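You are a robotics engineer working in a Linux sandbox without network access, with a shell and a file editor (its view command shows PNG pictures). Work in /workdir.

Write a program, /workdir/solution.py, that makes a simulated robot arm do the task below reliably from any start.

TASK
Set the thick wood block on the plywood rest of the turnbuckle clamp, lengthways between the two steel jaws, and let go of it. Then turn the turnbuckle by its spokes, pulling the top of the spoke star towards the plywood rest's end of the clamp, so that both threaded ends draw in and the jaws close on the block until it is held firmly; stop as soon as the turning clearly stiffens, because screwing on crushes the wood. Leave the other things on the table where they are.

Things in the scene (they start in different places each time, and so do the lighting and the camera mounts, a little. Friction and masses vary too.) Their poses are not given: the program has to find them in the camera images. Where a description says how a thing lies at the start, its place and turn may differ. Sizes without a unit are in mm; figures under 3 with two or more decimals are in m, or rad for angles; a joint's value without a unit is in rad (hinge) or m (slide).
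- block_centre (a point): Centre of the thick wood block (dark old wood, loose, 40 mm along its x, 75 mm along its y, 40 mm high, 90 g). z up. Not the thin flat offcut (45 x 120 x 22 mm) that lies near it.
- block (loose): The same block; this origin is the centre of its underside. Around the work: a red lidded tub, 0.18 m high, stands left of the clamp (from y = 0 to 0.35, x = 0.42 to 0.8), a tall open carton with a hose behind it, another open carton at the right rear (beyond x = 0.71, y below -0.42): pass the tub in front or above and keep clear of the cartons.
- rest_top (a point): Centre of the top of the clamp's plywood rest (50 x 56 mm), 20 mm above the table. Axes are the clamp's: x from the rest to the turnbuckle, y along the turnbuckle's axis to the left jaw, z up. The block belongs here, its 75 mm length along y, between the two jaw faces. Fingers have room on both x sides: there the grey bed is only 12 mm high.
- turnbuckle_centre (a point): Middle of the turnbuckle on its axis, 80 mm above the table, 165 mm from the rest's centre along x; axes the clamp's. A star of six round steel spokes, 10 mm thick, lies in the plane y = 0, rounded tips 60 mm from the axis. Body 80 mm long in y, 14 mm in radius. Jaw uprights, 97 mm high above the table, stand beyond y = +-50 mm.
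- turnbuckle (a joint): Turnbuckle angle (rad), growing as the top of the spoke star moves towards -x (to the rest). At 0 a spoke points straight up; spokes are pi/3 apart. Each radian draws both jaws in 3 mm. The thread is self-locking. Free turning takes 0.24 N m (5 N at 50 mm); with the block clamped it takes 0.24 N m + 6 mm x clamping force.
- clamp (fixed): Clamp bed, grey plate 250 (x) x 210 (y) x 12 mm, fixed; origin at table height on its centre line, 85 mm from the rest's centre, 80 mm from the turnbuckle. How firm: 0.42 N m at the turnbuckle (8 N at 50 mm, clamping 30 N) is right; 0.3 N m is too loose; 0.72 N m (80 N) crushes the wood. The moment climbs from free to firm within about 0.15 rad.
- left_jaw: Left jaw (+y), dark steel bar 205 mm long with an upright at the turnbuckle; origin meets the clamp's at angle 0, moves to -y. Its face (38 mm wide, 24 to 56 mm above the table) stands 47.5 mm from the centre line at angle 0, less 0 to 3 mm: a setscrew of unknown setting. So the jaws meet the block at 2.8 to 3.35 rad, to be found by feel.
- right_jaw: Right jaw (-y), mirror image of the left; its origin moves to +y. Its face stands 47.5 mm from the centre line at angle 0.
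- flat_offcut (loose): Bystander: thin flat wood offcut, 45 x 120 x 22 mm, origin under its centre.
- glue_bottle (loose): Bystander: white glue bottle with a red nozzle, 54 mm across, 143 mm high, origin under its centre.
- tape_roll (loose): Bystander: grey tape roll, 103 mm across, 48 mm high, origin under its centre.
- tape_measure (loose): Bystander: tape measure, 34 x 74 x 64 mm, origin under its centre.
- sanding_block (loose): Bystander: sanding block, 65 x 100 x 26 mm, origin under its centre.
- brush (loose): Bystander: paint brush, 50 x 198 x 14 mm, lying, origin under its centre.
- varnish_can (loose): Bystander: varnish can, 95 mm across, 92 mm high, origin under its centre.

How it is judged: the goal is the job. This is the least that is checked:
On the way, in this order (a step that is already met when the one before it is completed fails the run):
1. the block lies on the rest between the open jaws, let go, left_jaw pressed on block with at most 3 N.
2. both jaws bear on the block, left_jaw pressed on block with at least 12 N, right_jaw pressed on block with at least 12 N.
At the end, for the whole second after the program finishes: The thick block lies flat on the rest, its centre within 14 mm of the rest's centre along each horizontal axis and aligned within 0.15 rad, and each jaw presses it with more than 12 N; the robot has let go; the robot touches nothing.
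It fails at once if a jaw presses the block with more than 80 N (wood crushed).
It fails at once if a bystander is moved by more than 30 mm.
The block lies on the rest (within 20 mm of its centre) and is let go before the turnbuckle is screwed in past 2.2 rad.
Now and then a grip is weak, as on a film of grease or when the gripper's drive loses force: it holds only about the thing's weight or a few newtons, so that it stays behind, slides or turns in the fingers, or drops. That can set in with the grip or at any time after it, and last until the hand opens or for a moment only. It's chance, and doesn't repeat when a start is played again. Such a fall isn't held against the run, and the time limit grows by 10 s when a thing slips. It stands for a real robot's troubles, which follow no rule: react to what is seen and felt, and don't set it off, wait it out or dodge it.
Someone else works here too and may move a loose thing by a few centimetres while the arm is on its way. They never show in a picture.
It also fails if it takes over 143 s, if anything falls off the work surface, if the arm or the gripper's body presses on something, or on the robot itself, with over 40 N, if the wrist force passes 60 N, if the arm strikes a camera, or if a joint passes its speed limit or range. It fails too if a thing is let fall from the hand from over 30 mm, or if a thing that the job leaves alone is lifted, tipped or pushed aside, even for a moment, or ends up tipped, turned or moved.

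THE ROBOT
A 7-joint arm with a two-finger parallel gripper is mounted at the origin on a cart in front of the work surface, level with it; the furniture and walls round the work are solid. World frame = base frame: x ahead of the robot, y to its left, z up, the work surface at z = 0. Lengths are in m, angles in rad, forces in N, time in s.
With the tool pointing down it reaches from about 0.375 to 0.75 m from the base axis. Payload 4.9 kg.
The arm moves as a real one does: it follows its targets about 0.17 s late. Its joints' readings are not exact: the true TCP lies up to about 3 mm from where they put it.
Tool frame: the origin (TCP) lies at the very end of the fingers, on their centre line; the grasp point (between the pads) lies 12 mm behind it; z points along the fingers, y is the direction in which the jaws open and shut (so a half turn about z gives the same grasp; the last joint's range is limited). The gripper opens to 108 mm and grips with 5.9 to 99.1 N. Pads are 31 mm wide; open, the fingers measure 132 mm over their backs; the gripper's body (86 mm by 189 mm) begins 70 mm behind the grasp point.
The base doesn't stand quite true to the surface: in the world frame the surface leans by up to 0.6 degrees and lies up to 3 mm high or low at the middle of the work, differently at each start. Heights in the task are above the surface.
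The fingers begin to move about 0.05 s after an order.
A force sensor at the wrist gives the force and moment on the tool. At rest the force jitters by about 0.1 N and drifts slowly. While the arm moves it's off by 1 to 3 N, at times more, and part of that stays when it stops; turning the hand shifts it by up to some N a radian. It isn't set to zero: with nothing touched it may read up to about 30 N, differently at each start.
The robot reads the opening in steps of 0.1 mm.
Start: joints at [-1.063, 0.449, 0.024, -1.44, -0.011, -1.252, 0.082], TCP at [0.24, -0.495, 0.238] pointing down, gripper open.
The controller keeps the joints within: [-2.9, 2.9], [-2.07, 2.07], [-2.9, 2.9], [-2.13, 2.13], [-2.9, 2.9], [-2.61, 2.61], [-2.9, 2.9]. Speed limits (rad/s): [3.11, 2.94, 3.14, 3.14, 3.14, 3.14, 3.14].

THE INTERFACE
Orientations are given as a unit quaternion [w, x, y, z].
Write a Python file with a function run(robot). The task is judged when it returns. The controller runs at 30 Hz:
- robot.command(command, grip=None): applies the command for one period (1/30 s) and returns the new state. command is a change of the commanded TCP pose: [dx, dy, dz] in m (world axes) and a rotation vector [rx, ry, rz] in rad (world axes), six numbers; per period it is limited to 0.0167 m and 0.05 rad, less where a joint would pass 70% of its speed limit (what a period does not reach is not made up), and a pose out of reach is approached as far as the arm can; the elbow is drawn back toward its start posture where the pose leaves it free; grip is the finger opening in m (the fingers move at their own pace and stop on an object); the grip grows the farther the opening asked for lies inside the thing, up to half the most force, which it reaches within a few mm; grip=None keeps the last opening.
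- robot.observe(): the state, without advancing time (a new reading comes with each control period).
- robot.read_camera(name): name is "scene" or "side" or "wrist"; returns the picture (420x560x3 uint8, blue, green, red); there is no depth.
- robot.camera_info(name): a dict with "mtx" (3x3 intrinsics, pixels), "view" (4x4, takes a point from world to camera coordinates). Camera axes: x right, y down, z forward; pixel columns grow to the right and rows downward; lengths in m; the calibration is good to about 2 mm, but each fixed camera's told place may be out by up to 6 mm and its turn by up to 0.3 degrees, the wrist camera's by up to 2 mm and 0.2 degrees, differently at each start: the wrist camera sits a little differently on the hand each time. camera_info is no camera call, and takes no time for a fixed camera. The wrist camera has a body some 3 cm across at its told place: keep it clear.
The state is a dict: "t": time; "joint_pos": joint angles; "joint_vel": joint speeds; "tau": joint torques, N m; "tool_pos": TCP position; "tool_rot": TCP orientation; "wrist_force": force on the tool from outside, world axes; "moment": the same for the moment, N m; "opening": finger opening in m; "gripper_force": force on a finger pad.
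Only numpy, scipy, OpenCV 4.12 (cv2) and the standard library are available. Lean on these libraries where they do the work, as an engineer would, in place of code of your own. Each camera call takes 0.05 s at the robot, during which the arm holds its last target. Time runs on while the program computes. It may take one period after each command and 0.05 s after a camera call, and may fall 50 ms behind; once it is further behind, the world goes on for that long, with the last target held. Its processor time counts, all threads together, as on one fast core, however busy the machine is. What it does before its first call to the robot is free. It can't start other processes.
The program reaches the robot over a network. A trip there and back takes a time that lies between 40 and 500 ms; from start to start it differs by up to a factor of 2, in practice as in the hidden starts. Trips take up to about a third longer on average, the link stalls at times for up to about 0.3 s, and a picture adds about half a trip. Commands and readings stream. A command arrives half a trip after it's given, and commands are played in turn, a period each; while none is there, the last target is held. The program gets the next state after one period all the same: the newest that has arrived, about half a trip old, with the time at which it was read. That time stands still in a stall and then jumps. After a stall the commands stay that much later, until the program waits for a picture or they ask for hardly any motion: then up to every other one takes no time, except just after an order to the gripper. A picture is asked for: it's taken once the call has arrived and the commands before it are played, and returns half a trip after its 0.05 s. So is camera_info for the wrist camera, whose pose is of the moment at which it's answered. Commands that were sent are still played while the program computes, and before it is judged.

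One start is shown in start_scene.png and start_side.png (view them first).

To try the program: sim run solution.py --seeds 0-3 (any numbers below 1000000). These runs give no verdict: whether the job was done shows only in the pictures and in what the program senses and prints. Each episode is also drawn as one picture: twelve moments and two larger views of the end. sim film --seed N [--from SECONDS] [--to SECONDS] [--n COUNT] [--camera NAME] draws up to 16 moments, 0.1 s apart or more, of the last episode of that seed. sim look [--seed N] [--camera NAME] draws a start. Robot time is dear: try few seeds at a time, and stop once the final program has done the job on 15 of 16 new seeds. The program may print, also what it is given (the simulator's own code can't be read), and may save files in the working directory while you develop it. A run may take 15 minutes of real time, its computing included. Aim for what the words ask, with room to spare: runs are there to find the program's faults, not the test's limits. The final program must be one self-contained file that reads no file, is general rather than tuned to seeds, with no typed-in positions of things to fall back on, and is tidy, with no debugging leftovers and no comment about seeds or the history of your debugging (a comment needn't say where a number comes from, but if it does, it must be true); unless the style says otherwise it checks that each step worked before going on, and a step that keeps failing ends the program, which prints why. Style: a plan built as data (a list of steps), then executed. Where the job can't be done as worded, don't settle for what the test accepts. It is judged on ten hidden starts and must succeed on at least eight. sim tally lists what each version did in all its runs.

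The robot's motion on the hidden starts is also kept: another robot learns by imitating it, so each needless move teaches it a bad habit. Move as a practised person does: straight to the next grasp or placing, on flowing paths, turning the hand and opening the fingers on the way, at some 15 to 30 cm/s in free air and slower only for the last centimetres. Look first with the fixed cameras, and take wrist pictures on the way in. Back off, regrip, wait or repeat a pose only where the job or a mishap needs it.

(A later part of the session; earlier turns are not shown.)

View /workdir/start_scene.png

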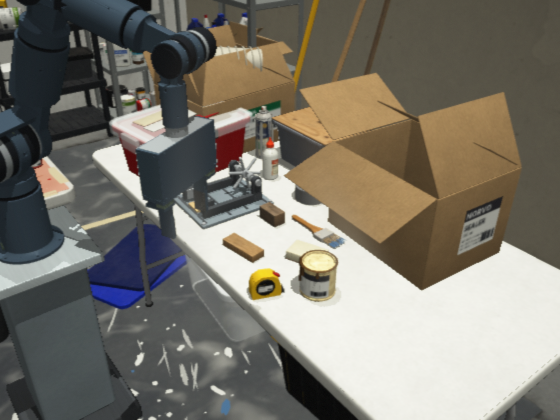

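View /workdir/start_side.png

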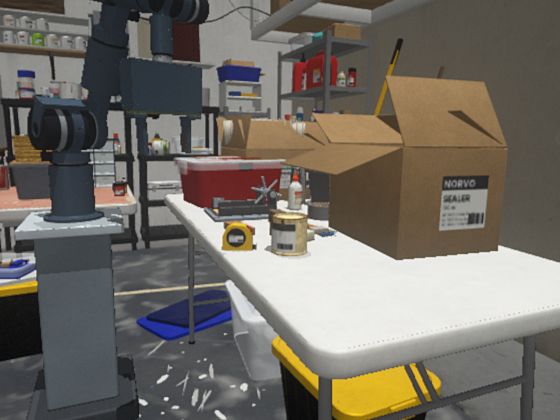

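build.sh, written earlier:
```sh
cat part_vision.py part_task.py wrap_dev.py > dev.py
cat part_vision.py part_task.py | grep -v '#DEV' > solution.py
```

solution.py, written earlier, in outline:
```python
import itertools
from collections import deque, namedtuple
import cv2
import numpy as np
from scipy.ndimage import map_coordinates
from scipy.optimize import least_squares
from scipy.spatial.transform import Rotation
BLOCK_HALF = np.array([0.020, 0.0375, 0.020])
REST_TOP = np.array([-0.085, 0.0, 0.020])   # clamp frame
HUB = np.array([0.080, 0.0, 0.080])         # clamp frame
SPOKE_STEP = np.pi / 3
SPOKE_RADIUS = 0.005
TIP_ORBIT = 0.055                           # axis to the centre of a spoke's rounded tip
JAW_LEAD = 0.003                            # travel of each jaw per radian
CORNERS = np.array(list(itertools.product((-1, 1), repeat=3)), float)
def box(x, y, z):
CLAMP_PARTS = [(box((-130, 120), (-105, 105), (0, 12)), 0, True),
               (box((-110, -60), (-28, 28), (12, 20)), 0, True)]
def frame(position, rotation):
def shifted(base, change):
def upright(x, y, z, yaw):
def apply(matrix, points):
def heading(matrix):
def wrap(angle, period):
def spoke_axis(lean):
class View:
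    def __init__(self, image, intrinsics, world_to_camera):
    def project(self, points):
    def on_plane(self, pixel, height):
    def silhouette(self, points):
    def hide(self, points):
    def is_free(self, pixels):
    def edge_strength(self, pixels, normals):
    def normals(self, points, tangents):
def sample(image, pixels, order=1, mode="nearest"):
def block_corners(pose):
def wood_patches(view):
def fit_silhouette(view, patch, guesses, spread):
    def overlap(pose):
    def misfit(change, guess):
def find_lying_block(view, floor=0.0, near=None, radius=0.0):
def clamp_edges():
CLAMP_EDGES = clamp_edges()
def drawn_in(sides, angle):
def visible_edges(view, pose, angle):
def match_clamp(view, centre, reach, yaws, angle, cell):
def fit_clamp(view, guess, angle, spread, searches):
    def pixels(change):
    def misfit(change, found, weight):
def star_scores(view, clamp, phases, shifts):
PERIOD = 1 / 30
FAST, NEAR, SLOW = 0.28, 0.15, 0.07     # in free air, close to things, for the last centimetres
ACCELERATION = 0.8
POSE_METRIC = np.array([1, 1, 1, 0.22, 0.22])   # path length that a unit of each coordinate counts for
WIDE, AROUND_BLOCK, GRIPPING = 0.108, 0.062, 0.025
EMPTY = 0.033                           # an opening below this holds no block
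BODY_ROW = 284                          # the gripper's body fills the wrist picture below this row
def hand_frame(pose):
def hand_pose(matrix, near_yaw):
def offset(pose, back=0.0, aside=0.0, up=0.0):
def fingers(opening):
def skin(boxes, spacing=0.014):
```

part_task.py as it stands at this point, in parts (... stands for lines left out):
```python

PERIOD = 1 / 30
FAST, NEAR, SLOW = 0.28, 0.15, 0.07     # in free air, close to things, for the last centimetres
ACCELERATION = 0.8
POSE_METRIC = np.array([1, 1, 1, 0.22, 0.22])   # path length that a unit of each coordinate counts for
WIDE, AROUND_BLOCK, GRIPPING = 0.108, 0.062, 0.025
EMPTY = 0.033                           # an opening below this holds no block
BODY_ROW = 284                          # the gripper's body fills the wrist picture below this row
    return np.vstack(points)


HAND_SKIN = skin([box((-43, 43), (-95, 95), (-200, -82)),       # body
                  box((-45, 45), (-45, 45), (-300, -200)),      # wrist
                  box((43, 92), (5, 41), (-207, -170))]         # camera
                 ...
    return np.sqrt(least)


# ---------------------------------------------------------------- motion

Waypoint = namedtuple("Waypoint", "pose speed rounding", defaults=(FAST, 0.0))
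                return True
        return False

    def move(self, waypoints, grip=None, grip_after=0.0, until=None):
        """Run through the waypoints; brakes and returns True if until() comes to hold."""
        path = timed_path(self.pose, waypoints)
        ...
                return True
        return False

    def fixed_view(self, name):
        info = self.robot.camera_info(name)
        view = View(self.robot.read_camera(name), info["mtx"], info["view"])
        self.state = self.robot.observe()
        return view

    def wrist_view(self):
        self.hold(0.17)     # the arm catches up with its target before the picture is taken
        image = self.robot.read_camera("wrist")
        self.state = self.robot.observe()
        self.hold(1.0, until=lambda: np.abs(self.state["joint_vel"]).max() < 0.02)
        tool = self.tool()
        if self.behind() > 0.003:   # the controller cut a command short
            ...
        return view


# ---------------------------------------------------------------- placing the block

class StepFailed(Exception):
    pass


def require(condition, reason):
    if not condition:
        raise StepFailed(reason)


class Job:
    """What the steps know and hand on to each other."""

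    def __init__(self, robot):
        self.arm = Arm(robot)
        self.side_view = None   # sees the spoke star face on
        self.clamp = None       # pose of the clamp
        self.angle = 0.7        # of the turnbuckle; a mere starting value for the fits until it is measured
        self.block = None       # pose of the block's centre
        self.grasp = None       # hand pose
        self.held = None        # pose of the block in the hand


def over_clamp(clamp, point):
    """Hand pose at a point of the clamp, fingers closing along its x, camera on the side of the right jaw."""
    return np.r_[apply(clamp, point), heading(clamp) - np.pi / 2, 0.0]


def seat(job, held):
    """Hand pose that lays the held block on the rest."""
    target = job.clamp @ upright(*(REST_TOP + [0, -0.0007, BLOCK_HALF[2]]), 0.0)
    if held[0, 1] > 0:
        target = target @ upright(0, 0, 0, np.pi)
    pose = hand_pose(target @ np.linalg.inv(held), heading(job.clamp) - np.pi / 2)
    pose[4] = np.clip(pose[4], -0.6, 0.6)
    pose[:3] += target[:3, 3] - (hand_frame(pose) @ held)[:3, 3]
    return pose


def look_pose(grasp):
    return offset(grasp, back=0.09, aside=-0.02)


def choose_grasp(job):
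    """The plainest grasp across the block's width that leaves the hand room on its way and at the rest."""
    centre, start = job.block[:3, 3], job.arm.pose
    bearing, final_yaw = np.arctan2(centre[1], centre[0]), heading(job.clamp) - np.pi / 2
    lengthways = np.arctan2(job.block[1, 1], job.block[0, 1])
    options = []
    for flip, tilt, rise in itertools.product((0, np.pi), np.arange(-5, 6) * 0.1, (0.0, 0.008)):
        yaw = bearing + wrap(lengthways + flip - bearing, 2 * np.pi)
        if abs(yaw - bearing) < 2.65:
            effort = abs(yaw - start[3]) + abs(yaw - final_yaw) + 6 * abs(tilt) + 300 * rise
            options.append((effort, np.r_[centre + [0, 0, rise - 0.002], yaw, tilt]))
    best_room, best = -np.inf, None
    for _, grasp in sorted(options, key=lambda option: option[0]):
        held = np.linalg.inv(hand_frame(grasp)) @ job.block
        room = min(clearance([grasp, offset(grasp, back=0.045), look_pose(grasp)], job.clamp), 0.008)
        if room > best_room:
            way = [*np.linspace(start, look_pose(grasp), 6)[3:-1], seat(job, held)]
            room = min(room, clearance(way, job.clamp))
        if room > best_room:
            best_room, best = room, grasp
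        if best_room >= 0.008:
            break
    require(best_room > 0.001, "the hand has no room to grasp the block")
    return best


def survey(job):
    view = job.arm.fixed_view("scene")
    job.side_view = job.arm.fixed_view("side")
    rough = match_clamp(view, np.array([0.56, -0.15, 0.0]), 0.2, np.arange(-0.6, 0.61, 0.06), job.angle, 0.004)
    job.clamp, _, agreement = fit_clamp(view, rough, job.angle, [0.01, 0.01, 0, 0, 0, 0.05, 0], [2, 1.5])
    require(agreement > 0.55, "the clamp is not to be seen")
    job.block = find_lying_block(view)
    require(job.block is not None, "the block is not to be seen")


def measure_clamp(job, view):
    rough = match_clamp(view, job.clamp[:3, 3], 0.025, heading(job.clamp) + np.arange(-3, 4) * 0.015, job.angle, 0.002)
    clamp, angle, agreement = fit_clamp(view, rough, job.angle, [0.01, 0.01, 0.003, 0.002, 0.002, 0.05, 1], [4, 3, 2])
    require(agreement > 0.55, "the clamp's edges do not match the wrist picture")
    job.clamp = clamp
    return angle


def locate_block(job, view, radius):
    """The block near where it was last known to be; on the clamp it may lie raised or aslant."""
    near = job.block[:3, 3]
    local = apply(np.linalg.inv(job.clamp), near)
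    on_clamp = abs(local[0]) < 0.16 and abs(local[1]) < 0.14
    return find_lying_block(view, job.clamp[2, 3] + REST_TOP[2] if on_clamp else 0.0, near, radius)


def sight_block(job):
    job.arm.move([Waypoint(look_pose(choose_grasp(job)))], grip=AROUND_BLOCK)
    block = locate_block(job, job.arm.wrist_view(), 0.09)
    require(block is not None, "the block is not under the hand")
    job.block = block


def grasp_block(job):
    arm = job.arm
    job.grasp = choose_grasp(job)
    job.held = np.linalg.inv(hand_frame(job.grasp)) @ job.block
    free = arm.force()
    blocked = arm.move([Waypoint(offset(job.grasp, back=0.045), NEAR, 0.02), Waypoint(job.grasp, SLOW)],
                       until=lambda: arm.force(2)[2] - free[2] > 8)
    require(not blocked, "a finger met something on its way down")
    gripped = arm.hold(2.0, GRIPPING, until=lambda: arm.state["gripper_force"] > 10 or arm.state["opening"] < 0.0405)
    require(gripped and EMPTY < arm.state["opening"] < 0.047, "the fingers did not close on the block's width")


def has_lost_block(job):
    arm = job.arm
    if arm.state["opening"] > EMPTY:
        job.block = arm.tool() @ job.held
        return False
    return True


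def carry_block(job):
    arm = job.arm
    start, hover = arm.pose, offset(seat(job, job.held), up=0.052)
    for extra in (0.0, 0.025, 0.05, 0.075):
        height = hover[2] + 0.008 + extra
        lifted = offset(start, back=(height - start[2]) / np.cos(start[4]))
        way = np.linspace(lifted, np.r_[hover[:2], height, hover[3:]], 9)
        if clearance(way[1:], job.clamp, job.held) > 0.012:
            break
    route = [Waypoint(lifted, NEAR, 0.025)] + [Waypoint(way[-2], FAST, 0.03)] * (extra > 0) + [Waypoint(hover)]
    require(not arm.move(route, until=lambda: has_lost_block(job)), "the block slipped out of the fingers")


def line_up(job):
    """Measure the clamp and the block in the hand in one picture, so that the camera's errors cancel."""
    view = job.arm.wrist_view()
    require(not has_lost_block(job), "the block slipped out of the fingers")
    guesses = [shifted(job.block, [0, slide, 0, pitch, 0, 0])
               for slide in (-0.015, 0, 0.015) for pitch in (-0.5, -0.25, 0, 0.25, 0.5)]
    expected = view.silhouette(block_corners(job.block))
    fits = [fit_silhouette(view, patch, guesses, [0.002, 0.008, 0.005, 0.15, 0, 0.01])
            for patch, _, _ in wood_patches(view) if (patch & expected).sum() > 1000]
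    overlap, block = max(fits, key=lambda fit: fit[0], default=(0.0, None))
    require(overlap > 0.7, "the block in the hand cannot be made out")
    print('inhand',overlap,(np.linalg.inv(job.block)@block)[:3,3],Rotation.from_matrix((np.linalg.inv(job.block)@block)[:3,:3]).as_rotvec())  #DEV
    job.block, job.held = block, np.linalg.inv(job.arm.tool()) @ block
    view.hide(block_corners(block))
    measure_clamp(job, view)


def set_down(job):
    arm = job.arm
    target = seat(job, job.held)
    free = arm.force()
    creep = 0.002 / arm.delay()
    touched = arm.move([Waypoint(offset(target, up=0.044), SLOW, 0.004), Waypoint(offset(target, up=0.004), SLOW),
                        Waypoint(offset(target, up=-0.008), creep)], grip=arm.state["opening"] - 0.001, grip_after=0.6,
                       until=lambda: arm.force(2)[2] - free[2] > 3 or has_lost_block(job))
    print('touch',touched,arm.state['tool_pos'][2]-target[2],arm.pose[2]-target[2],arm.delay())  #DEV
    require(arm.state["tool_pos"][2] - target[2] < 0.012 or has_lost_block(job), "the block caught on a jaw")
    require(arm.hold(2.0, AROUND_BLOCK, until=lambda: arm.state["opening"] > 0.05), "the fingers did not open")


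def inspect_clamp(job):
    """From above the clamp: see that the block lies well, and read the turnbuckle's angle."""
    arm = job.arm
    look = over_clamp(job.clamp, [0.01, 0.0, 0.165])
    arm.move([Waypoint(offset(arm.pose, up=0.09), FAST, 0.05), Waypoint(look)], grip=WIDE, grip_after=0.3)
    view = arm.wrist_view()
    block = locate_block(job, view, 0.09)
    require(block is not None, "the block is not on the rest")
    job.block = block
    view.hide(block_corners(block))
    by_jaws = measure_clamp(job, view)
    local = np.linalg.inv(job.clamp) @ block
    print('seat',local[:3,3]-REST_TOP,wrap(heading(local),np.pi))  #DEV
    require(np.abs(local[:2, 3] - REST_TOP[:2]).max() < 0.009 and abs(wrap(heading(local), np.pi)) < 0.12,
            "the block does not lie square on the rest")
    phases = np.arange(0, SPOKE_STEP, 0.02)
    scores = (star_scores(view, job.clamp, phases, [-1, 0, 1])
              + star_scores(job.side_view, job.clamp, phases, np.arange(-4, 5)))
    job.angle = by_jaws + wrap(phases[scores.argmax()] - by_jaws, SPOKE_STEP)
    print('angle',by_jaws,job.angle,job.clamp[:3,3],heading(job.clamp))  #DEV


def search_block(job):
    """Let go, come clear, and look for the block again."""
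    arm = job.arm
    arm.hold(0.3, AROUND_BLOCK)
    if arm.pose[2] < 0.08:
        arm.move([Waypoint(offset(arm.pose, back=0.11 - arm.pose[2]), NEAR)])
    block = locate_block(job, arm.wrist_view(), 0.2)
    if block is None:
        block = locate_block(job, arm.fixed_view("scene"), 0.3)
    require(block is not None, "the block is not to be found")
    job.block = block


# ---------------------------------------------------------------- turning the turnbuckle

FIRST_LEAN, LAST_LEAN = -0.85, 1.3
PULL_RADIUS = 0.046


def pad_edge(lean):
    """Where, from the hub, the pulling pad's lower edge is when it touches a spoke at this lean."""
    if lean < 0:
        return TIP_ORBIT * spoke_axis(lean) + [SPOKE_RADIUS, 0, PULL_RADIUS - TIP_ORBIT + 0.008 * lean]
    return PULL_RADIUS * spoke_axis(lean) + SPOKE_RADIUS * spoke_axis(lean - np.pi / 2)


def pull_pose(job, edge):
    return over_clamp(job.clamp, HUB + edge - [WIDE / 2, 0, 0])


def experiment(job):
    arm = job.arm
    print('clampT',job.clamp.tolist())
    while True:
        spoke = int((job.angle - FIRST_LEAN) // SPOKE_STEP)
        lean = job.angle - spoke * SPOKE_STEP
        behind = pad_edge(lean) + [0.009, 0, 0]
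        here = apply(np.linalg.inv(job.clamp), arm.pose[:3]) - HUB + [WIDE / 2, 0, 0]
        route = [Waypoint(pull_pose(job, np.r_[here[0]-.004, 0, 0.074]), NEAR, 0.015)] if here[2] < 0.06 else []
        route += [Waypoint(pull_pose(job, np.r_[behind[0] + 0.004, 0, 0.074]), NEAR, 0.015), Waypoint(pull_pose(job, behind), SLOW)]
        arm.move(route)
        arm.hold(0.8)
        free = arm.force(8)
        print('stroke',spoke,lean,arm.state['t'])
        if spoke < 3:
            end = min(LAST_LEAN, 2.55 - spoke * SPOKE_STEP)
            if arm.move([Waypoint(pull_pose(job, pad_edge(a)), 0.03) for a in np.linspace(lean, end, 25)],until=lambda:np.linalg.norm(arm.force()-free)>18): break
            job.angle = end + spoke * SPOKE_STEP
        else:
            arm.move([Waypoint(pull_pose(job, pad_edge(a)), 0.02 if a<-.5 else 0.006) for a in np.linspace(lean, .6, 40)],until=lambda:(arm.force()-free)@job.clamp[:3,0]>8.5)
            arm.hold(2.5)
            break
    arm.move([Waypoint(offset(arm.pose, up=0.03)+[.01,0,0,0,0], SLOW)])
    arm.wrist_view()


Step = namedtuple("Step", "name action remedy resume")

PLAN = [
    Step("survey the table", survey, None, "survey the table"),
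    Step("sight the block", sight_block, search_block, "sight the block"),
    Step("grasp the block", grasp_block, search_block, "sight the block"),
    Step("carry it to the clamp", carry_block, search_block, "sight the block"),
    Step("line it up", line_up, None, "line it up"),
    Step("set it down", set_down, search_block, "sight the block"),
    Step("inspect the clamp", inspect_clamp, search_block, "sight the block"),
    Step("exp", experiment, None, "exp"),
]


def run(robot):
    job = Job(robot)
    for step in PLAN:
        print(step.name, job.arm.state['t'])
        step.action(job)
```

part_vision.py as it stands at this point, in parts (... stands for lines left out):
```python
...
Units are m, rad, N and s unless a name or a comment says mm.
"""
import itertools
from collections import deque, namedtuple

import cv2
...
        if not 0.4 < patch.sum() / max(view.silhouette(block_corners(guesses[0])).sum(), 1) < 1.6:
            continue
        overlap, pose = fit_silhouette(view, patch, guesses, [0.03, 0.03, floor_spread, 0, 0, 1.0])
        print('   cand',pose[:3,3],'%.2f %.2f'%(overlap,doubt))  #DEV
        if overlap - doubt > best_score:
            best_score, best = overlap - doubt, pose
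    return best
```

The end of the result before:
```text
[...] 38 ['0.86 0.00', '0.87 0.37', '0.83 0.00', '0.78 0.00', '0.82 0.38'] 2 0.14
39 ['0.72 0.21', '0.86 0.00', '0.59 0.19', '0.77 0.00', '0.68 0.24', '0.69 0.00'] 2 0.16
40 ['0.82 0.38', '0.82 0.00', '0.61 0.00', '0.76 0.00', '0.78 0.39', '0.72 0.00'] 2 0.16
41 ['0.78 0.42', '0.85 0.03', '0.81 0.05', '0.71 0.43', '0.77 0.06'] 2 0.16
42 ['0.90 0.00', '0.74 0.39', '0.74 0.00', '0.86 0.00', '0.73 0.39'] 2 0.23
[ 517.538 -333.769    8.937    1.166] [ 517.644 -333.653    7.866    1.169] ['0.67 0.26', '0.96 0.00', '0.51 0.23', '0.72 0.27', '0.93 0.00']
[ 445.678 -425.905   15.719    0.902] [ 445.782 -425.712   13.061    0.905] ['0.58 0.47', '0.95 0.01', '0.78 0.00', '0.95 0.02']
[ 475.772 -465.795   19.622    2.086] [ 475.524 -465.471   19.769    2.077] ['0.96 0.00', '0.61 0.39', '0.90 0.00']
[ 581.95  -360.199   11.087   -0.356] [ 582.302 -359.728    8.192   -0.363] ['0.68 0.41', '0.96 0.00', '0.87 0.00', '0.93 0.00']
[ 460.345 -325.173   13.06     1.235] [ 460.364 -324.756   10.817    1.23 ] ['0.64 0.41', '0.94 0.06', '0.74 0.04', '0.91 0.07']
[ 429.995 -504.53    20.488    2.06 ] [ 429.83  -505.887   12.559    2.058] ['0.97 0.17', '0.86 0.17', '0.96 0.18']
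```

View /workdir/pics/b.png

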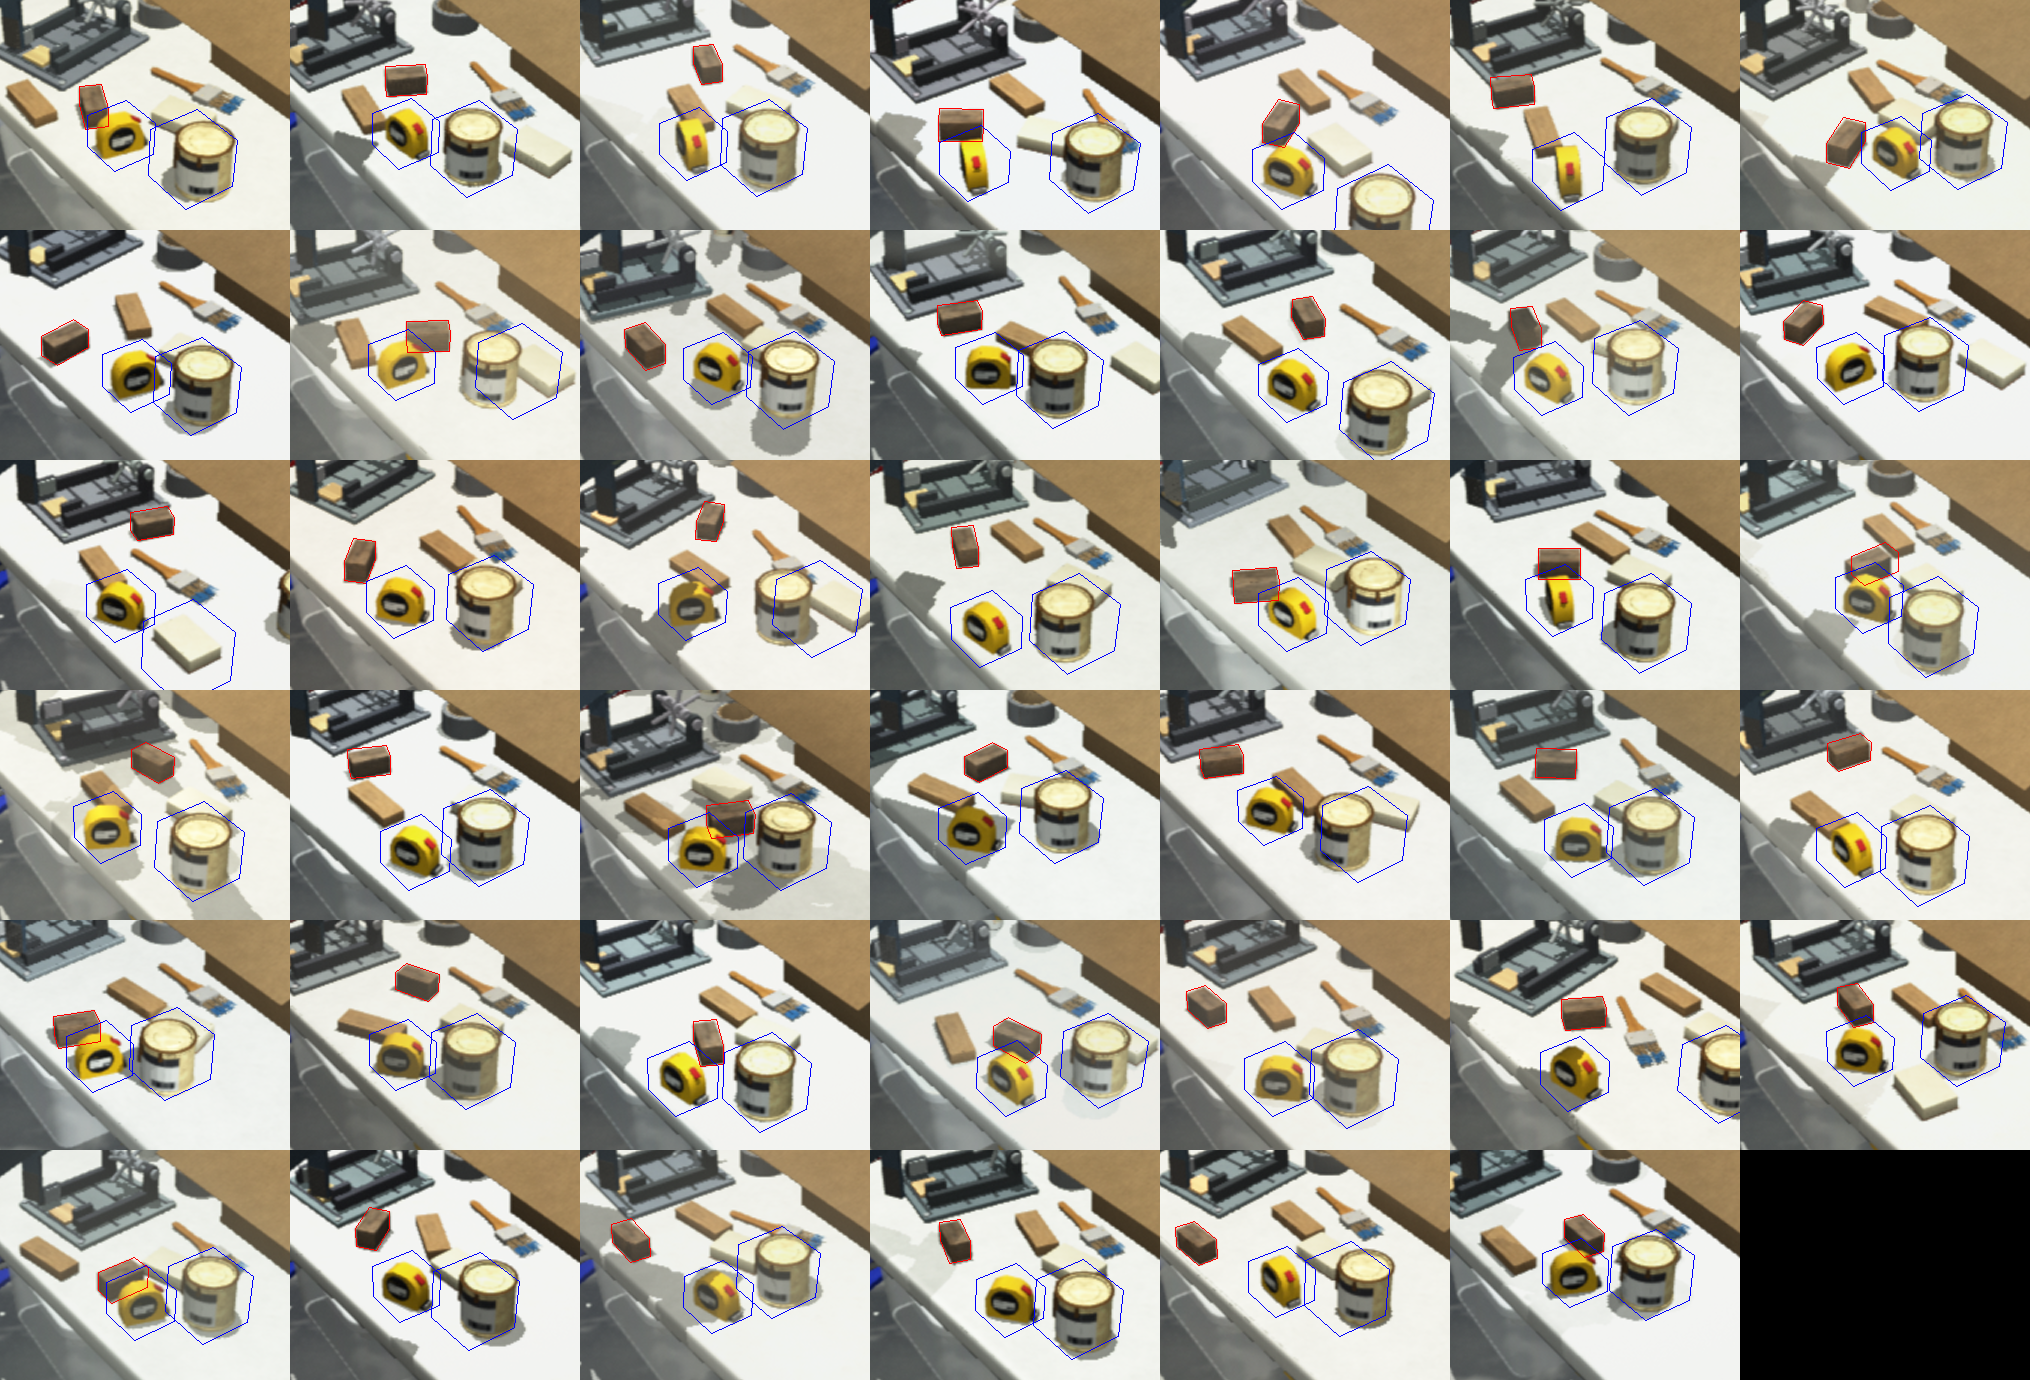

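```bash
cd /workdir; python3 - <<'E'
s=open('part_task.py').read()
s=s.replace("WIDE, AROUND_BLOCK, GRIPPING = 0.108, 0.062, 0.025","WIDE, AROUND_BLOCK, GRIPPING = 0.108, 0.059, 0.025")
a=s.index('HAND_SKIN = skin');b=s.index('# ---------------------------------------------------------------- motion')
s=s[:a]+'''BODY_SKIN = skin([box((-43, 43), (-95, 95), (-200, -82)),       # gripper
                  box((-45, 45), (-45, 45), (-300, -200)),      # wrist
                  box((43, 92), (5, 41), (-207, -170))])        # camera
HAND_SKIN = np.vstack([BODY_SKIN, skin(fingers(AROUND_BLOCK))])
BLOCK_SKIN = skin([(-BLOCK_HALF, BLOCK_HALF)])

# Fixed furniture to keep clear of: the tub, and the flap of the carton, which overhangs the table.
TUB = box((420, 800), (0, 350), (0, 180))
FLAP_FRAME = frame([0.592, -0.397, 0.201], Rotation.from_euler("ZY", [-0.085, -0.38]))
FLAP = box((0, 180), (-380, 0), (-4, 4))
ROOM = 0.008    # the clearance that counts as enough


def clearance(poses, points, boxes, base=np.eye(4)):
    """Least distance, up to ROOM, between points of the hand at the poses and boxes in the frame base."""
    points = np.vstack([apply(np.linalg.inv(base) @ hand_frame(pose), points) for pose in poses])
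    least = ROOM
    for low, high in boxes:
        close = points[points[:, 2] < high[2] + ROOM]
        outside = np.maximum(np.maximum(low - close, close - high), 0)
        least = np.linalg.norm(outside, axis=1).min(initial=least)
    return least


'''+s[b:]
a=s.index('    def move(self');b=s.index('    def fixed_view')
s=s[:a]+'''    def move(self, waypoints, grip=None, grip_after=0.0, until=lambda: False, lead=np.inf):
        """Run through the waypoints; brakes and returns True if until() comes to hold.

        While creeping, the commands wait rather than get more than lead ahead of what has been felt.
        """
        path, crept = timed_path(self.pose, waypoints), 0.0
        for k, pose in enumerate(path):
            pace = pose - self.pose
            stride = np.linalg.norm(pace * POSE_METRIC)
            crept = crept + stride if stride < CREEP * PERIOD else 0.0
            if min(crept, self.behind()) > lead:
                self.hold(1.0, until=lambda: until() or self.behind() < lead)
                if until():
                    return True
            self.send(pose, grip if k * PERIOD >= grip_after else None)
            seen = np.linalg.norm(path[:k + 1, :3] - self.state["tool_pos"], axis=1).argmin()
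            if seen and np.linalg.norm(path[seen, :3] - path[seen - 1, :3]) > SLOW * PERIOD:
                self.delays.append((k - seen) * PERIOD)
            if until():
                for share in np.linspace(1, 0, int(stride / 0.0015) + 2)[1:-1]:
                    self.send(self.pose + share * pace)
                return True
        return False

    def creep_speed(self, overrun):
        """The speed at which the arm goes no more than overrun past a point that it feels."""
        return min(overrun / self.delay(), 0.8 * CREEP)

'''+s[b:]
s=s.replace("ACCELERATION = 0.8\n","CREEP = 0.012                           # anything slower is feeling for a contact\nACCELERATION = 0.8\n")
s=s.replace("""        self.state = self.robot.observe()
        self.hold(1.0, until""","""        self.state = self.robot.observe()
        self.forces.append(self.state["wrist_force"])
        self.hold(1.0, until""")
s=s[:s.index('# ---------------------------------------------------------------- placing the block')]
s+='''# ---------------------------------------------------------------- placing the block

class StepFailed(Exception):
    pass


class BlockLost(StepFailed):
    """The block is not in the hand, and not where it belongs."""


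def require(condition, reason, failure=StepFailed):
    if not condition:
        raise failure(reason)


class Job:
    """What the steps find out and hand on to each other."""

    def __init__(self, robot):
        self.arm = Arm(robot)
        self.side_view = None   # sees the spoke star face on
        self.tall_things = []   # boxes round bystanders
        self.clamp = None       # pose of the clamp
        self.angle = 0.7        # of the turnbuckle; only a starting value for the fits until it is measured
        self.block = None       # pose of the block's centre
        self.held = None        # pose of the block in the hand
        self.unloaded = None    # wrist force with nothing touched


def over_clamp(clamp, point):
    """Hand pose at a point of the clamp, fingers closing along its x, camera on the side of the right jaw."""
    return np.r_[apply(clamp, point), heading(clamp) - np.pi / 2, 0.0]


def seat(job, held):
    """Hand pose that lays the held block on the rest, midway between the jaws at a middling setscrew."""
    rest = job.clamp @ upright(*(REST_TOP + [0, -0.0007, 0]), np.pi * (held[0, 1] > 0))
    pose = hand_pose(rest @ np.linalg.inv(held), heading(job.clamp) - np.pi / 2)
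    pose[4] = np.clip(pose[4], -0.6, 0.6)
    corners = block_corners(hand_frame(pose) @ held)
    pose[:3] += rest[:3, 3] - np.r_[corners[:, :2].mean(0), corners[:, 2].min()]
    return pose


def look_pose(grasp):
    return offset(grasp, back=0.09, aside=-0.02)


def room(job, poses, points):
    """Clearance of points of the hand from the clamp, and of its body from the tub and tall bystanders."""
    return min(clearance(poses, points, [part for part, _, _ in CLAMP_PARTS], job.clamp),
               clearance(poses, BODY_SKIN, [TUB] + job.tall_things))


def choose_grasp(job):
    """The plainest grasp across the block's width that leaves the hand room, leaning away from the flap if need be."""
    centre, start = job.block[:3, 3], job.arm.pose
    bearing, final_yaw = np.arctan2(centre[1], centre[0]), heading(job.clamp) - np.pi / 2
    lengthways = np.arctan2(job.block[1, 1], job.block[0, 1])
    options = []
    for flip, tilt, rise in itertools.product((0, np.pi), np.arange(-6, 7) * 0.1, (0.002, 0.010)):
        yaw = bearing + wrap(lengthways + flip - bearing, 2 * np.pi)
        if abs(yaw - bearing) < 2.65:
            effort = abs(yaw - start[3]) + abs(yaw - final_yaw) + 6 * abs(tilt) + 300 * rise
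            options.append((effort, np.r_[centre + [0, 0, rise], yaw, tilt]))
    grasps = [grasp for _, grasp in sorted(options, key=lambda option: option[0])]

    def way_in(grasp):
        return [grasp, offset(grasp, back=0.045), *np.linspace(look_pose(grasp), start, 7)[:3]]

    def least_room(grasp):
        held = np.linalg.inv(hand_frame(grasp)) @ job.block
        return room(job, way_in(grasp)[:3] + [seat(job, held)], HAND_SKIN)

    for grasp in grasps:
        if clearance(way_in(grasp), HAND_SKIN, [FLAP], FLAP_FRAME) >= ROOM and least_room(grasp) >= ROOM:
            return grasp
    grasp = max((grasp for grasp in grasps if abs(grasp[4]) < 0.35), key=least_room)
    require(least_room(grasp) > 0.001, "the hand has no room to grasp the block")
    return grasp


def survey(job):
    view = job.arm.fixed_view("scene")
    job.side_view = job.arm.fixed_view("side")
    middle_of_reach = np.array([0.56, 0.0, 0.0])
    rough = match_clamp(view, middle_of_reach, 0.32, np.arange(-0.48, 0.49, 0.06), job.angle, 0.004)
    job.clamp, _, agreement = fit_clamp(view, rough, job.angle, [0.01, 0.01, 0, 0, 0, 0.05, 0], [2, 1.5])
    require(agreement > 0.55, "the clamp is not to be seen")
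    job.tall_things = find_tall_things(view)
    job.block = find_lying_block(view)
    require(job.block is not None, "the block is not to be seen")


def measure_clamp(job, view):
    """Correct the clamp's pose from a wrist picture; returns the angle that the jaws' places imply."""
    yaws = heading(job.clamp) + np.arange(-3, 4) * 0.015
    rough = match_clamp(view, job.clamp[:3, 3], 0.025, yaws, job.angle, 0.002)
    clamp, angle, agreement = fit_clamp(view, rough, job.angle, [0.01, 0.01, 0.003, 0.002, 0.002, 0.05, 1], [4, 3, 2])
    require(agreement > 0.55, "the clamp's edges do not match the wrist picture")
    job.clamp = clamp
    print('clamp',clamp[:3,3],'%.3f %.2f %.2f'%(heading(clamp),angle,agreement))  #DEV
    return angle


def locate_block(job, view, radius, spread):
    """Find the block again near where it last was, at a height within about spread of what lies under that place."""
    near = job.block[:3, 3]
    x, y, _ = apply(np.linalg.inv(job.clamp), near)
    on_clamp = abs(x) < 0.135 and abs(y) < 0.11
    block = find_lying_block(view, apply(job.clamp, REST_TOP)[2] if on_clamp else 0.0, spread, near, radius)
    require(block is not None, "the block is not where it was expected", BlockLost)
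    job.block = refine_block(view, block, [0.003, 0.003, spread, 0, 0, 0.05])


def sight_block(job):
    job.arm.move([Waypoint(look_pose(choose_grasp(job)))], grip=AROUND_BLOCK)
    print('scene block',job.block[:3,3],heading(job.block))  #DEV
    locate_block(job, job.arm.wrist_view(), 0.09, 0.004)
    print('wrist block',job.block[:3,3],heading(job.block))  #DEV


def grasp_block(job):
    arm, grasp = job.arm, choose_grasp(job)
    print('grasp',grasp)  #DEV
    job.held = np.linalg.inv(hand_frame(grasp)) @ job.block
    job.unloaded = arm.force(2)
    route = [Waypoint(look_pose(grasp), FAST, 0.02)] if np.abs(grasp - arm.pose)[3:].max() > 0.5 else []
    route += [Waypoint(offset(grasp, back=0.05), NEAR, 0.02), Waypoint(grasp, SLOW)]
    blocked = arm.move(route, until=lambda: (arm.force(2) - job.unloaded)[2] > 8)
    require(not blocked, "a finger met something on its way down", BlockLost)
    arm.hold(0.1)
    closed = arm.hold(2.0, GRIPPING, until=lambda: arm.state["gripper_force"] > 10 or arm.state["opening"] < 0.0405)
    require(closed and EMPTY < arm.state["opening"] < 0.047, "the fingers did not close on the block", BlockLost)


def has_lost_block(job):
    """Whether the fingers have closed on nothing; while they have not, keeps track of where the block is."""
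    if job.arm.state["opening"] < EMPTY:
        return True
    job.block = job.arm.tool() @ job.held
    return False


def hover_pose(job):
    return offset(seat(job, job.held), up=0.055)


def carry_block(job):
    start, hover = job.arm.pose, hover_pose(job)
    load = np.vstack([HAND_SKIN, apply(job.held, BLOCK_SKIN) + [0, 0, 0.008]])
    for extra in (0.0, 0.025, 0.05, 0.075):
        height = max(hover[2] + 0.006, start[2] + 0.03) + extra
        lifted = offset(start, back=(height - start[2]) / np.cos(start[4]))
        way = np.linspace(lifted, np.r_[hover[:2], height, hover[3:]], 9)
        flap_room = clearance(way[1:], load, [FLAP], FLAP_FRAME)
        if room(job, way[1:], load) >= ROOM:
            break
    route = [Waypoint(lifted, NEAR, 0.025)]
    if flap_room < ROOM:    # turn the hand only once it is out from under the flap
        route.append(Waypoint(np.r_[way[3, :3], start[3:]], FAST, 0.03))
    if extra:
        route.append(Waypoint(way[-2], FAST, 0.03))
    print('carry',extra,flap_room)  #DEV
    lost = job.arm.move(route + [Waypoint(hover)], until=lambda: has_lost_block(job))
    require(not lost, "the block slipped out of the fingers", BlockLost)


def line_up(job):
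    """Measure the clamp and the block in the hand in one picture, so that the camera's errors cancel."""
    view = job.arm.wrist_view()
    require(not has_lost_block(job), "the block slipped out of the fingers", BlockLost)
    guesses = [shifted(job.block, [0, slide, sag, pitch, 0, 0])
               for slide in (-0.015, 0, 0.015) for sag in (0, -0.01) for pitch in np.arange(-3, 4) * 0.25]
    expected = view.silhouette(block_corners(job.block))
    fits = [fit_silhouette(view, patch, guesses, [0.002, 0.008, 0.004, 0.1, 0, 0.01])
            for patch, _, _ in wood_patches(view) if (patch & expected).sum() > 1500]
    overlap, block = max(fits, key=lambda fit: fit[0], default=(0.0, None))
    require(overlap > 0.7, "the block in the hand cannot be made out")
    d=np.linalg.inv(job.block)@block;print('inhand %.2f'%overlap,d[:3,3],Rotation.from_matrix(d[:3,:3]).as_rotvec())  #DEV
    block = refine_block(view, block, [0.002, 0.003, 0.004, 0.03, 0, 0.01])
    d=np.linalg.inv(job.block)@block;print('refined    ',d[:3,3],Rotation.from_matrix(d[:3,:3]).as_rotvec())  #DEV
    job.block, job.held = block, np.linalg.inv(job.arm.tool()) @ block
    view.hide(block_corners(block))
    measure_clamp(job, view)


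def set_down(job):
    """Lower until the rest is felt, with the grip eased so that the fingers slide rather than press hard."""
    arm, target = job.arm, seat(job, job.held)
    job.unloaded = arm.force(2)
    route = [Waypoint(offset(target, up=0.046), SLOW, 0.004), Waypoint(offset(target, up=0.002), SLOW),
             Waypoint(offset(target, up=-0.009), arm.creep_speed(0.0025))]
    arm.move(route, grip=arm.state["opening"] - 0.0004, grip_after=0.5, lead=0.0038,
             until=lambda: (arm.force(2) - job.unloaded)[2] > 3 or has_lost_block(job))
    print('touch %.4f %.4f delay %.2f gf %.1f'%(arm.state['tool_pos'][2]-target[2],arm.pose[2]-target[2],arm.delay(),arm.state['gripper_force']))  #DEV
    require(has_lost_block(job) or arm.state["tool_pos"][2] - target[2] < 0.022, "the block caught on a jaw")
    require(arm.hold(2.0, AROUND_BLOCK, until=lambda: arm.state["opening"] > 0.043), "the fingers did not open")


def inspect_clamp(job):
    """From above the clamp: see that the block lies well, and read the turnbuckle's angle."""
    arm, look = job.arm, over_clamp(job.clamp, [0.01, 0.0, 0.165])
    route = [Waypoint(offset(arm.pose, up=0.13 - arm.pose[2]), FAST, 0.05)] if arm.pose[2] < 0.11 else []
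    arm.move(route + [Waypoint(look)], grip=WIDE, grip_after=0.3)
    view = arm.wrist_view()
    job.unloaded = arm.force(2)
    locate_block(job, view, 0.09, 0.003)
    view.hide(block_corners(job.block))
    by_jaws = measure_clamp(job, view)
    local = np.linalg.inv(job.clamp) @ job.block
    astray = np.abs(local[:3, 3] - REST_TOP - [0, 0, BLOCK_HALF[2]])
    print('seat',local[:3,3]-REST_TOP,wrap(heading(local),np.pi))  #DEV
    require(astray[:2].max() < 0.009 and astray[2] < 0.012 and abs(wrap(heading(local), np.pi)) < 0.12,
            "the block does not lie square on the rest", BlockLost)
    # The star gives the angle finely but repeats itself; the jaws tell which spoke is up.
    phases = np.arange(0, SPOKE_STEP, 0.02)
    scores = (star_scores(view, job.clamp, phases, [-1, 0, 1])
              + star_scores(job.side_view, job.clamp, phases, np.arange(-4, 5)))
    job.angle = by_jaws + wrap(phases[scores.argmax()] - by_jaws, SPOKE_STEP)
    print('angle by jaws %.2f -> %.2f'%(by_jaws,job.angle))  #DEV


def search_block(job):
    """Remedy: open the fingers, come clear, and look for the block with the wrist camera, else the scene camera."""
    arm = job.arm
    arm.hold(0.3, AROUND_BLOCK)
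    height = job.block[2, 3] + 0.07 if arm.pose[2] < 0.08 else arm.pose[2]
    if height > arm.pose[2]:
        arm.move([Waypoint(offset(arm.pose, back=height - arm.pose[2]), NEAR)])
    try:
        locate_block(job, arm.wrist_view(), 0.2, 0.01)
    except BlockLost:
        locate_block(job, arm.fixed_view("scene"), 0.35, 0.0)


def lift_again(job):
    """Remedy: take the block back up over the jaws."""
    job.arm.move([Waypoint(hover_pose(job), SLOW)], grip=GRIPPING)


# ---------------------------------------------------------------- turning the turnbuckle
# The hand is wide open, and the pad of its far finger pulls a spoke over the top towards the rest.

FIRST_LEAN, LAST_LEAN = -0.78, 1.36     # the arc over which a spoke can be pulled
PULL_RADIUS = 0.047                     # where the pad's edge bears on a spoke that has passed the top
PULL_SPEED = 0.045
FEEL_FROM = 2.72                        # just short of the least angle at which the jaws meet the block
LAST_SPOKE = 3                          # the spoke that is on top when they do
FREE_MOMENT = 0.24
FIRM_RISE = 0.18                        # the moment, above free turning, that clamps with 30 N
RISE_PER_TRAVEL = 70                    # N m per m of pull once the jaws bear
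JAMMED = 16                             # wrist force that no free turning needs


def pad_edge(lean):
    """Where, from the hub, the pulling pad's lower edge is when it touches a spoke at this lean.

    Before the top the pad rises a little faster than the spoke's tip, so that friction helps the turn.
    """
    if lean < 0:
        return TIP_ORBIT * spoke_axis(lean) + [SPOKE_RADIUS, 0, PULL_RADIUS - TIP_ORBIT + 0.008 * lean]
    return PULL_RADIUS * spoke_axis(lean) + SPOKE_RADIUS * spoke_axis(lean - np.pi / 2)


def lean_at(edge):
    """The inverse of pad_edge."""
    if edge[0] > SPOKE_RADIUS:
        return -np.arcsin(min((edge[0] - SPOKE_RADIUS) / TIP_ORBIT, 1))
    return np.arctan2(-edge[0], edge[2]) + np.arcsin(SPOKE_RADIUS / np.hypot(edge[0], edge[2]))


def pull_pose(job, edge):
    return over_clamp(job.clamp, HUB + edge - [WIDE / 2, 0, 0])


def edge_at(job, position):
    return apply(np.linalg.inv(job.clamp), position) - HUB + [WIDE / 2, 0, 0]


def arc(job, start, end, speed):
    leans = np.linspace(start, end, int(abs(end - start) / 0.06) + 2)[1:]
    return [Waypoint(pull_pose(job, pad_edge(lean)), speed) for lean in leans]


def next_spoke(job):
    """Number and lean of the hindmost spoke that the pad can take."""
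    spoke = int((job.angle - FIRST_LEAN) // SPOKE_STEP)
    return spoke, job.angle - spoke * SPOKE_STEP


def reach_behind(job, lean):
    """Waypoints over the star's tips and down behind the spoke at this lean."""
    here, behind = edge_at(job, job.arm.pose[:3]), pad_edge(lean) + [0.008, 0, 0]
    over = TIP_ORBIT + 0.019
    route = [Waypoint(pull_pose(job, [here[0] - 0.002, 0, over]), NEAR, 0.018)] if here[2] < over - 0.01 else []
    return route + [Waypoint(pull_pose(job, [behind[0] + 0.002, 0, over]), NEAR, 0.018),
                    Waypoint(pull_pose(job, behind), SLOW, 0.004)]


def felt_moment(job, count=3):
    """The moment that the pad puts on the turnbuckle, and the lean of the spoke at the time."""
    edge = edge_at(job, job.arm.state["tool_pos"])
    lean = lean_at(edge)
    height = np.interp(lean, [-0.06, 0.06], [TIP_ORBIT * np.cos(lean), edge[2]])    # tip on pad, then edge on spoke
    force = (job.arm.force(count) - job.unloaded) @ job.clamp[:3, :3]
    return force[0] * height - force[2] * edge[0], lean


def is_jammed(job):
    return np.linalg.norm(job.arm.force() - job.unloaded) > JAMMED


def take_up_slack(job):
    """Long free strokes, until the last spoke has come within reach."""
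    while next_spoke(job)[0] < LAST_SPOKE:
        spoke, lean = next_spoke(job)
        end = min(LAST_LEAN, (LAST_SPOKE - spoke) * SPOKE_STEP - 0.6)
        pad_forces = []

        def meets_resistance():
            pad_forces.append(job.arm.state["gripper_force"])
            return is_jammed(job)

        jammed = job.arm.move(reach_behind(job, lean) + arc(job, lean, end, PULL_SPEED), until=meets_resistance)
        require(not jammed, "the turnbuckle does not turn freely")
        require(np.mean(pad_forces[-5:]) > 0.7, "the finger missed the spoke")
        job.angle = spoke * SPOKE_STEP + end - 0.03     # the arm's give keeps the spoke a little short


def tighten(job):
    """Pull on slowly until the turning stiffens, then check at rest that the block is held firmly."""
    arm = job.arm
    spoke, lean = next_spoke(job)
    feel_from = FEEL_FROM - spoke * SPOKE_STEP
    route = reach_behind(job, lean) + (arc(job, lean, feel_from, PULL_SPEED) if lean < feel_from else [])
    lean = max(lean - 0.06, feel_from)
    free_moments = deque([FREE_MOMENT] * 3, maxlen=15)

    def rise(count=3):
        return felt_moment(job, count)[0] - np.median(free_moments)

    def stiffens():
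        moment, felt_lean = felt_moment(job)
        if arm.state["gripper_force"] < 1:
            return is_jammed(job)
        if felt_lean < feel_from:
            free_moments.append(moment)
            return is_jammed(job)
        return rise() > alarm

    reached = 0.0
    for _ in range(6):
        # The arm runs on after the alarm; the speed is such that this takes it to about firm.
        alarm = max(reached, 0) + 0.055
        overrun = max((FIRM_RISE + 0.015 - alarm) / RISE_PER_TRAVEL, 0.0006)
        route += arc(job, lean, LAST_LEAN, arm.creep_speed(overrun))
        require(arm.move(route, until=stiffens, lead=overrun + 0.002), "the turning never stiffened")
        arm.hold(arm.delay() + 0.1)
        reached = rise(5)
        print('felt %.3f free %.3f angle %.3f t %.1f'%(reached,np.median(free_moments),felt_moment(job)[1]+spoke*SPOKE_STEP,arm.state['t']))  #DEV
        require(arm.state["gripper_force"] > 1 and felt_moment(job)[1] > feel_from, "the finger is caught on the star")
        if reached > 0.75 * FIRM_RISE:
            print(f"clamped at {FREE_MOMENT + reached:.2f} N m, about {reached / 0.006:.0f} N")
            return
        route, lean = [], lean_at(edge_at(job, arm.pose[:3]))
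    raise StepFailed("the turning does not get firm")


def withdraw(job):
    """Back off the spoke before rising, so that the pad does not drag it on."""
    arm = job.arm
    edge = edge_at(job, arm.pose[:3])
    clear = edge + 0.007 * spoke_axis(max(lean_at(edge), 0.0) - np.pi / 2)
    arm.move([Waypoint(pull_pose(job, clear), SLOW, 0.003),
              Waypoint(pull_pose(job, [clear[0], 0, max(clear[2], TIP_ORBIT + 0.035)]), NEAR)])
    let_go = arm.hold(2.0, until=lambda: arm.behind() < 0.002 and arm.state["gripper_force"] < 0.5)
    require(let_go, "the hand has not come free of the star")


def look_again(job):
    """Remedy: leave the star, so that its angle can be read anew."""
    withdraw(job)
    job.side_view = job.arm.fixed_view("side")


# ---------------------------------------------------------------- the plan

# After a failure the remedy, if any, is carried out, and the plan goes on at the step named by resume.
Step = namedtuple("Step", "name action remedy resume", defaults=(None, None))

PLAN = [
    Step("survey the table", survey),
    Step("sight the block", sight_block),
    Step("grasp the block", grasp_block, resume="sight the block"),
    Step("carry it to the clamp", carry_block),
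    Step("line it up", line_up),
    Step("set it down", set_down, lift_again, "line it up"),
    Step("inspect the clamp", inspect_clamp),
    Step("take up the slack", take_up_slack, look_again, "inspect the clamp"),
    Step("tighten by feel", tighten, look_again, "inspect the clamp"),
    Step("withdraw", withdraw),
]
WHEN_BLOCK_LOST = (search_block, "sight the block")
TRIES = 4


def run(robot):
    job, names, failures = Job(robot), [step.name for step in PLAN], Counter()
    index, remedy = 0, None
    while index < len(PLAN):
        step = PLAN[index]
        try:
            if remedy:
                remedy(job)
            print('--',step.name,job.arm.state['t'])  #DEV
            step.action(job)
            index, remedy = index + 1, None
        except StepFailed as failure:
            print(f"{step.name}: {failure}")
            failures[step.name] += 1
            if failures[step.name] >= TRIES:
                print(f"giving up: '{step.name}' failed {TRIES} times")
                return
            remedy, resume = WHEN_BLOCK_LOST if isinstance(failure, BlockLost) else (step.remedy, step.resume)
            index = names.index(resume or step.name)
    print("done")
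'''
open('part_task.py','w').write(s)
s=open('part_vision.py').read()
s=s.replace("import deque, namedtuple","import Counter, deque, namedtuple")
s=s.replace("        print('   cand',pose[:3,3],'%.2f %.2f'%(overlap,doubt))  #DEV\n","")
open('part_vision.py','w').write(s)
E
sh build.sh
cat > t14.py <<'E'
from solution import *
import time
class A: pose=np.array([.24,-.495,.238,-1.119,0])
j=Job.__new__(Job);j.arm=A;j.clamp=upright(.55,-.15,0,0);j.tall_things=[box((400,480),(-600,-520),(0,64)),box((470,566),(-690,-594),(0,92))]
for x in(.42,.48,.52,.56,.6):
  for y in(-.32,-.37,-.42,-.47):
    o=[];t=time.process_time()
    for yaw in np.arange(6)*np.pi/6:
        j.block=upright(x,y,.02,yaw)
        try:
            g=choose_grasp(j);o.append('%5.1f/%4.1f%s'%(g[3],g[4],'!' if clearance([g,offset(g,back=.045),look_pose(g)],HAND_SKIN,[FLAP],FLAP_FRAME)<.004 else ' '))
        except StepFailed:o.append('fail')
    print(x,y,*o,'%.2f'%((time.process_time()-t)/6))
E
python3 t14.py
```

```text
0.42 -0.32  -1.6/ 0.0   -1.0/ 0.0   -0.5/ 0.0   -0.0/ 0.0   -2.6/ 0.0   -2.1/ 0.0  0.00
0.42 -0.37  -1.6/ 0.0   -1.0/ 0.0   -0.5/ 0.0    0.0/ 0.0   -2.6/ 0.0   -2.1/ 0.0  0.00
0.42 -0.42  -1.6/ 0.0   -1.0/ 0.0   -0.5/ 0.0    0.0/ 0.0   -2.6/ 0.0   -2.1/ 0.0  0.00
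0.42 -0.47  -1.6/ 0.0   -1.0/ 0.0   -0.5/ 0.0   -0.0/ 0.0   -2.6/ 0.0   -2.1/ 0.0  0.00
0.48 -0.32  -1.6/ 0.0   -1.0/ 0.0   -0.5/ 0.0    0.0/ 0.0   -2.6/ 0.0   -2.1/ 0.0  0.00
0.48 -0.37  -1.6/ 0.0   -1.0/ 0.0   -0.5/ 0.0    0.0/ 0.0   -2.6/-0.1   -2.1/ 0.0  0.00
0.48 -0.42  -1.6/ 0.0   -1.0/ 0.1   -0.5/ 0.0   -0.0/ 0.0   -2.6/-0.1   -2.1/-0.2  0.00
0.48 -0.47  -1.6/ 0.2   -1.0/ 0.1   -0.5/ 0.0    0.0/ 0.0   -2.6/-0.1   -2.1/-0.3  0.00
0.52 -0.32  -1.6/ 0.0   -1.0/ 0.0   -0.5/ 0.1   -0.0/ 0.0   -2.6/ 0.0   -2.1/ 0.2  0.00
0.52 -0.37  -1.6/ 0.2   -1.0/ 0.0   -0.5/ 0.1   -0.0/ 0.2   -2.6/-0.3   -2.1/ 0.4  0.01
0.52 -0.42  -1.6/ 0.5   -1.0/ 0.2   -0.5/ 0.2   -0.0/ 0.2   -2.6/-0.4    1.0/ 0.6  0.01
0.52 -0.47  -1.6/ 0.0!  -1.0/ 0.5   -0.5/ 0.2   -3.1/-0.1    0.5/ 0.3   -2.1/ 0.0! 0.03
0.56 -0.32  -1.6/ 0.0   -1.0/ 0.1   -0.5/ 0.2   -0.0/ 0.2   -2.6/-0.6   -2.1/ 0.1  0.01
0.56 -0.37  -1.6/ 0.2   -1.0/ 0.3   -0.5/ 0.4   -0.0/ 0.4   -2.6/-0.6   -2.1/ 0.5  0.01
0.56 -0.42  -1.6/ 0.5   -1.0/ 0.4   -0.5/ 0.4    0.0/ 0.4   -2.6/-0.6   -2.1/ 0.0! 0.02
0.56 -0.47  -1.6/ 0.0!  -1.0/ 0.6   -0.5/ 0.4   -0.0/ 0.4   -2.6/ 0.0!  -2.1/ 0.0! 0.05
0.6 -0.32  -1.6/ 0.2   -1.0/ 0.0!  -0.5/ 0.2    0.0/ 0.4   -2.6/ 0.0!  -2.1/ 0.2  0.04
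0.6 -0.37  -1.6/ 0.4   -1.0/ 0.4   -0.5/ 0.5   -3.1/-0.5   -2.6/ 0.0!  -2.1/ 0.5  0.02
0.6 -0.42  -1.6/ 0.6   -1.0/ 0.5   -0.5/ 0.5   -3.1/-0.6   -2.6/ 0.0!  -2.1/ 0.0! 0.04
0.6 -0.47  -1.6/ 0.0!  -1.0/ 0.0!  -0.5/ 0.6   -3.1/-0.6   -2.6/ 0.0!  -2.1/ 0.0! 0.05
```

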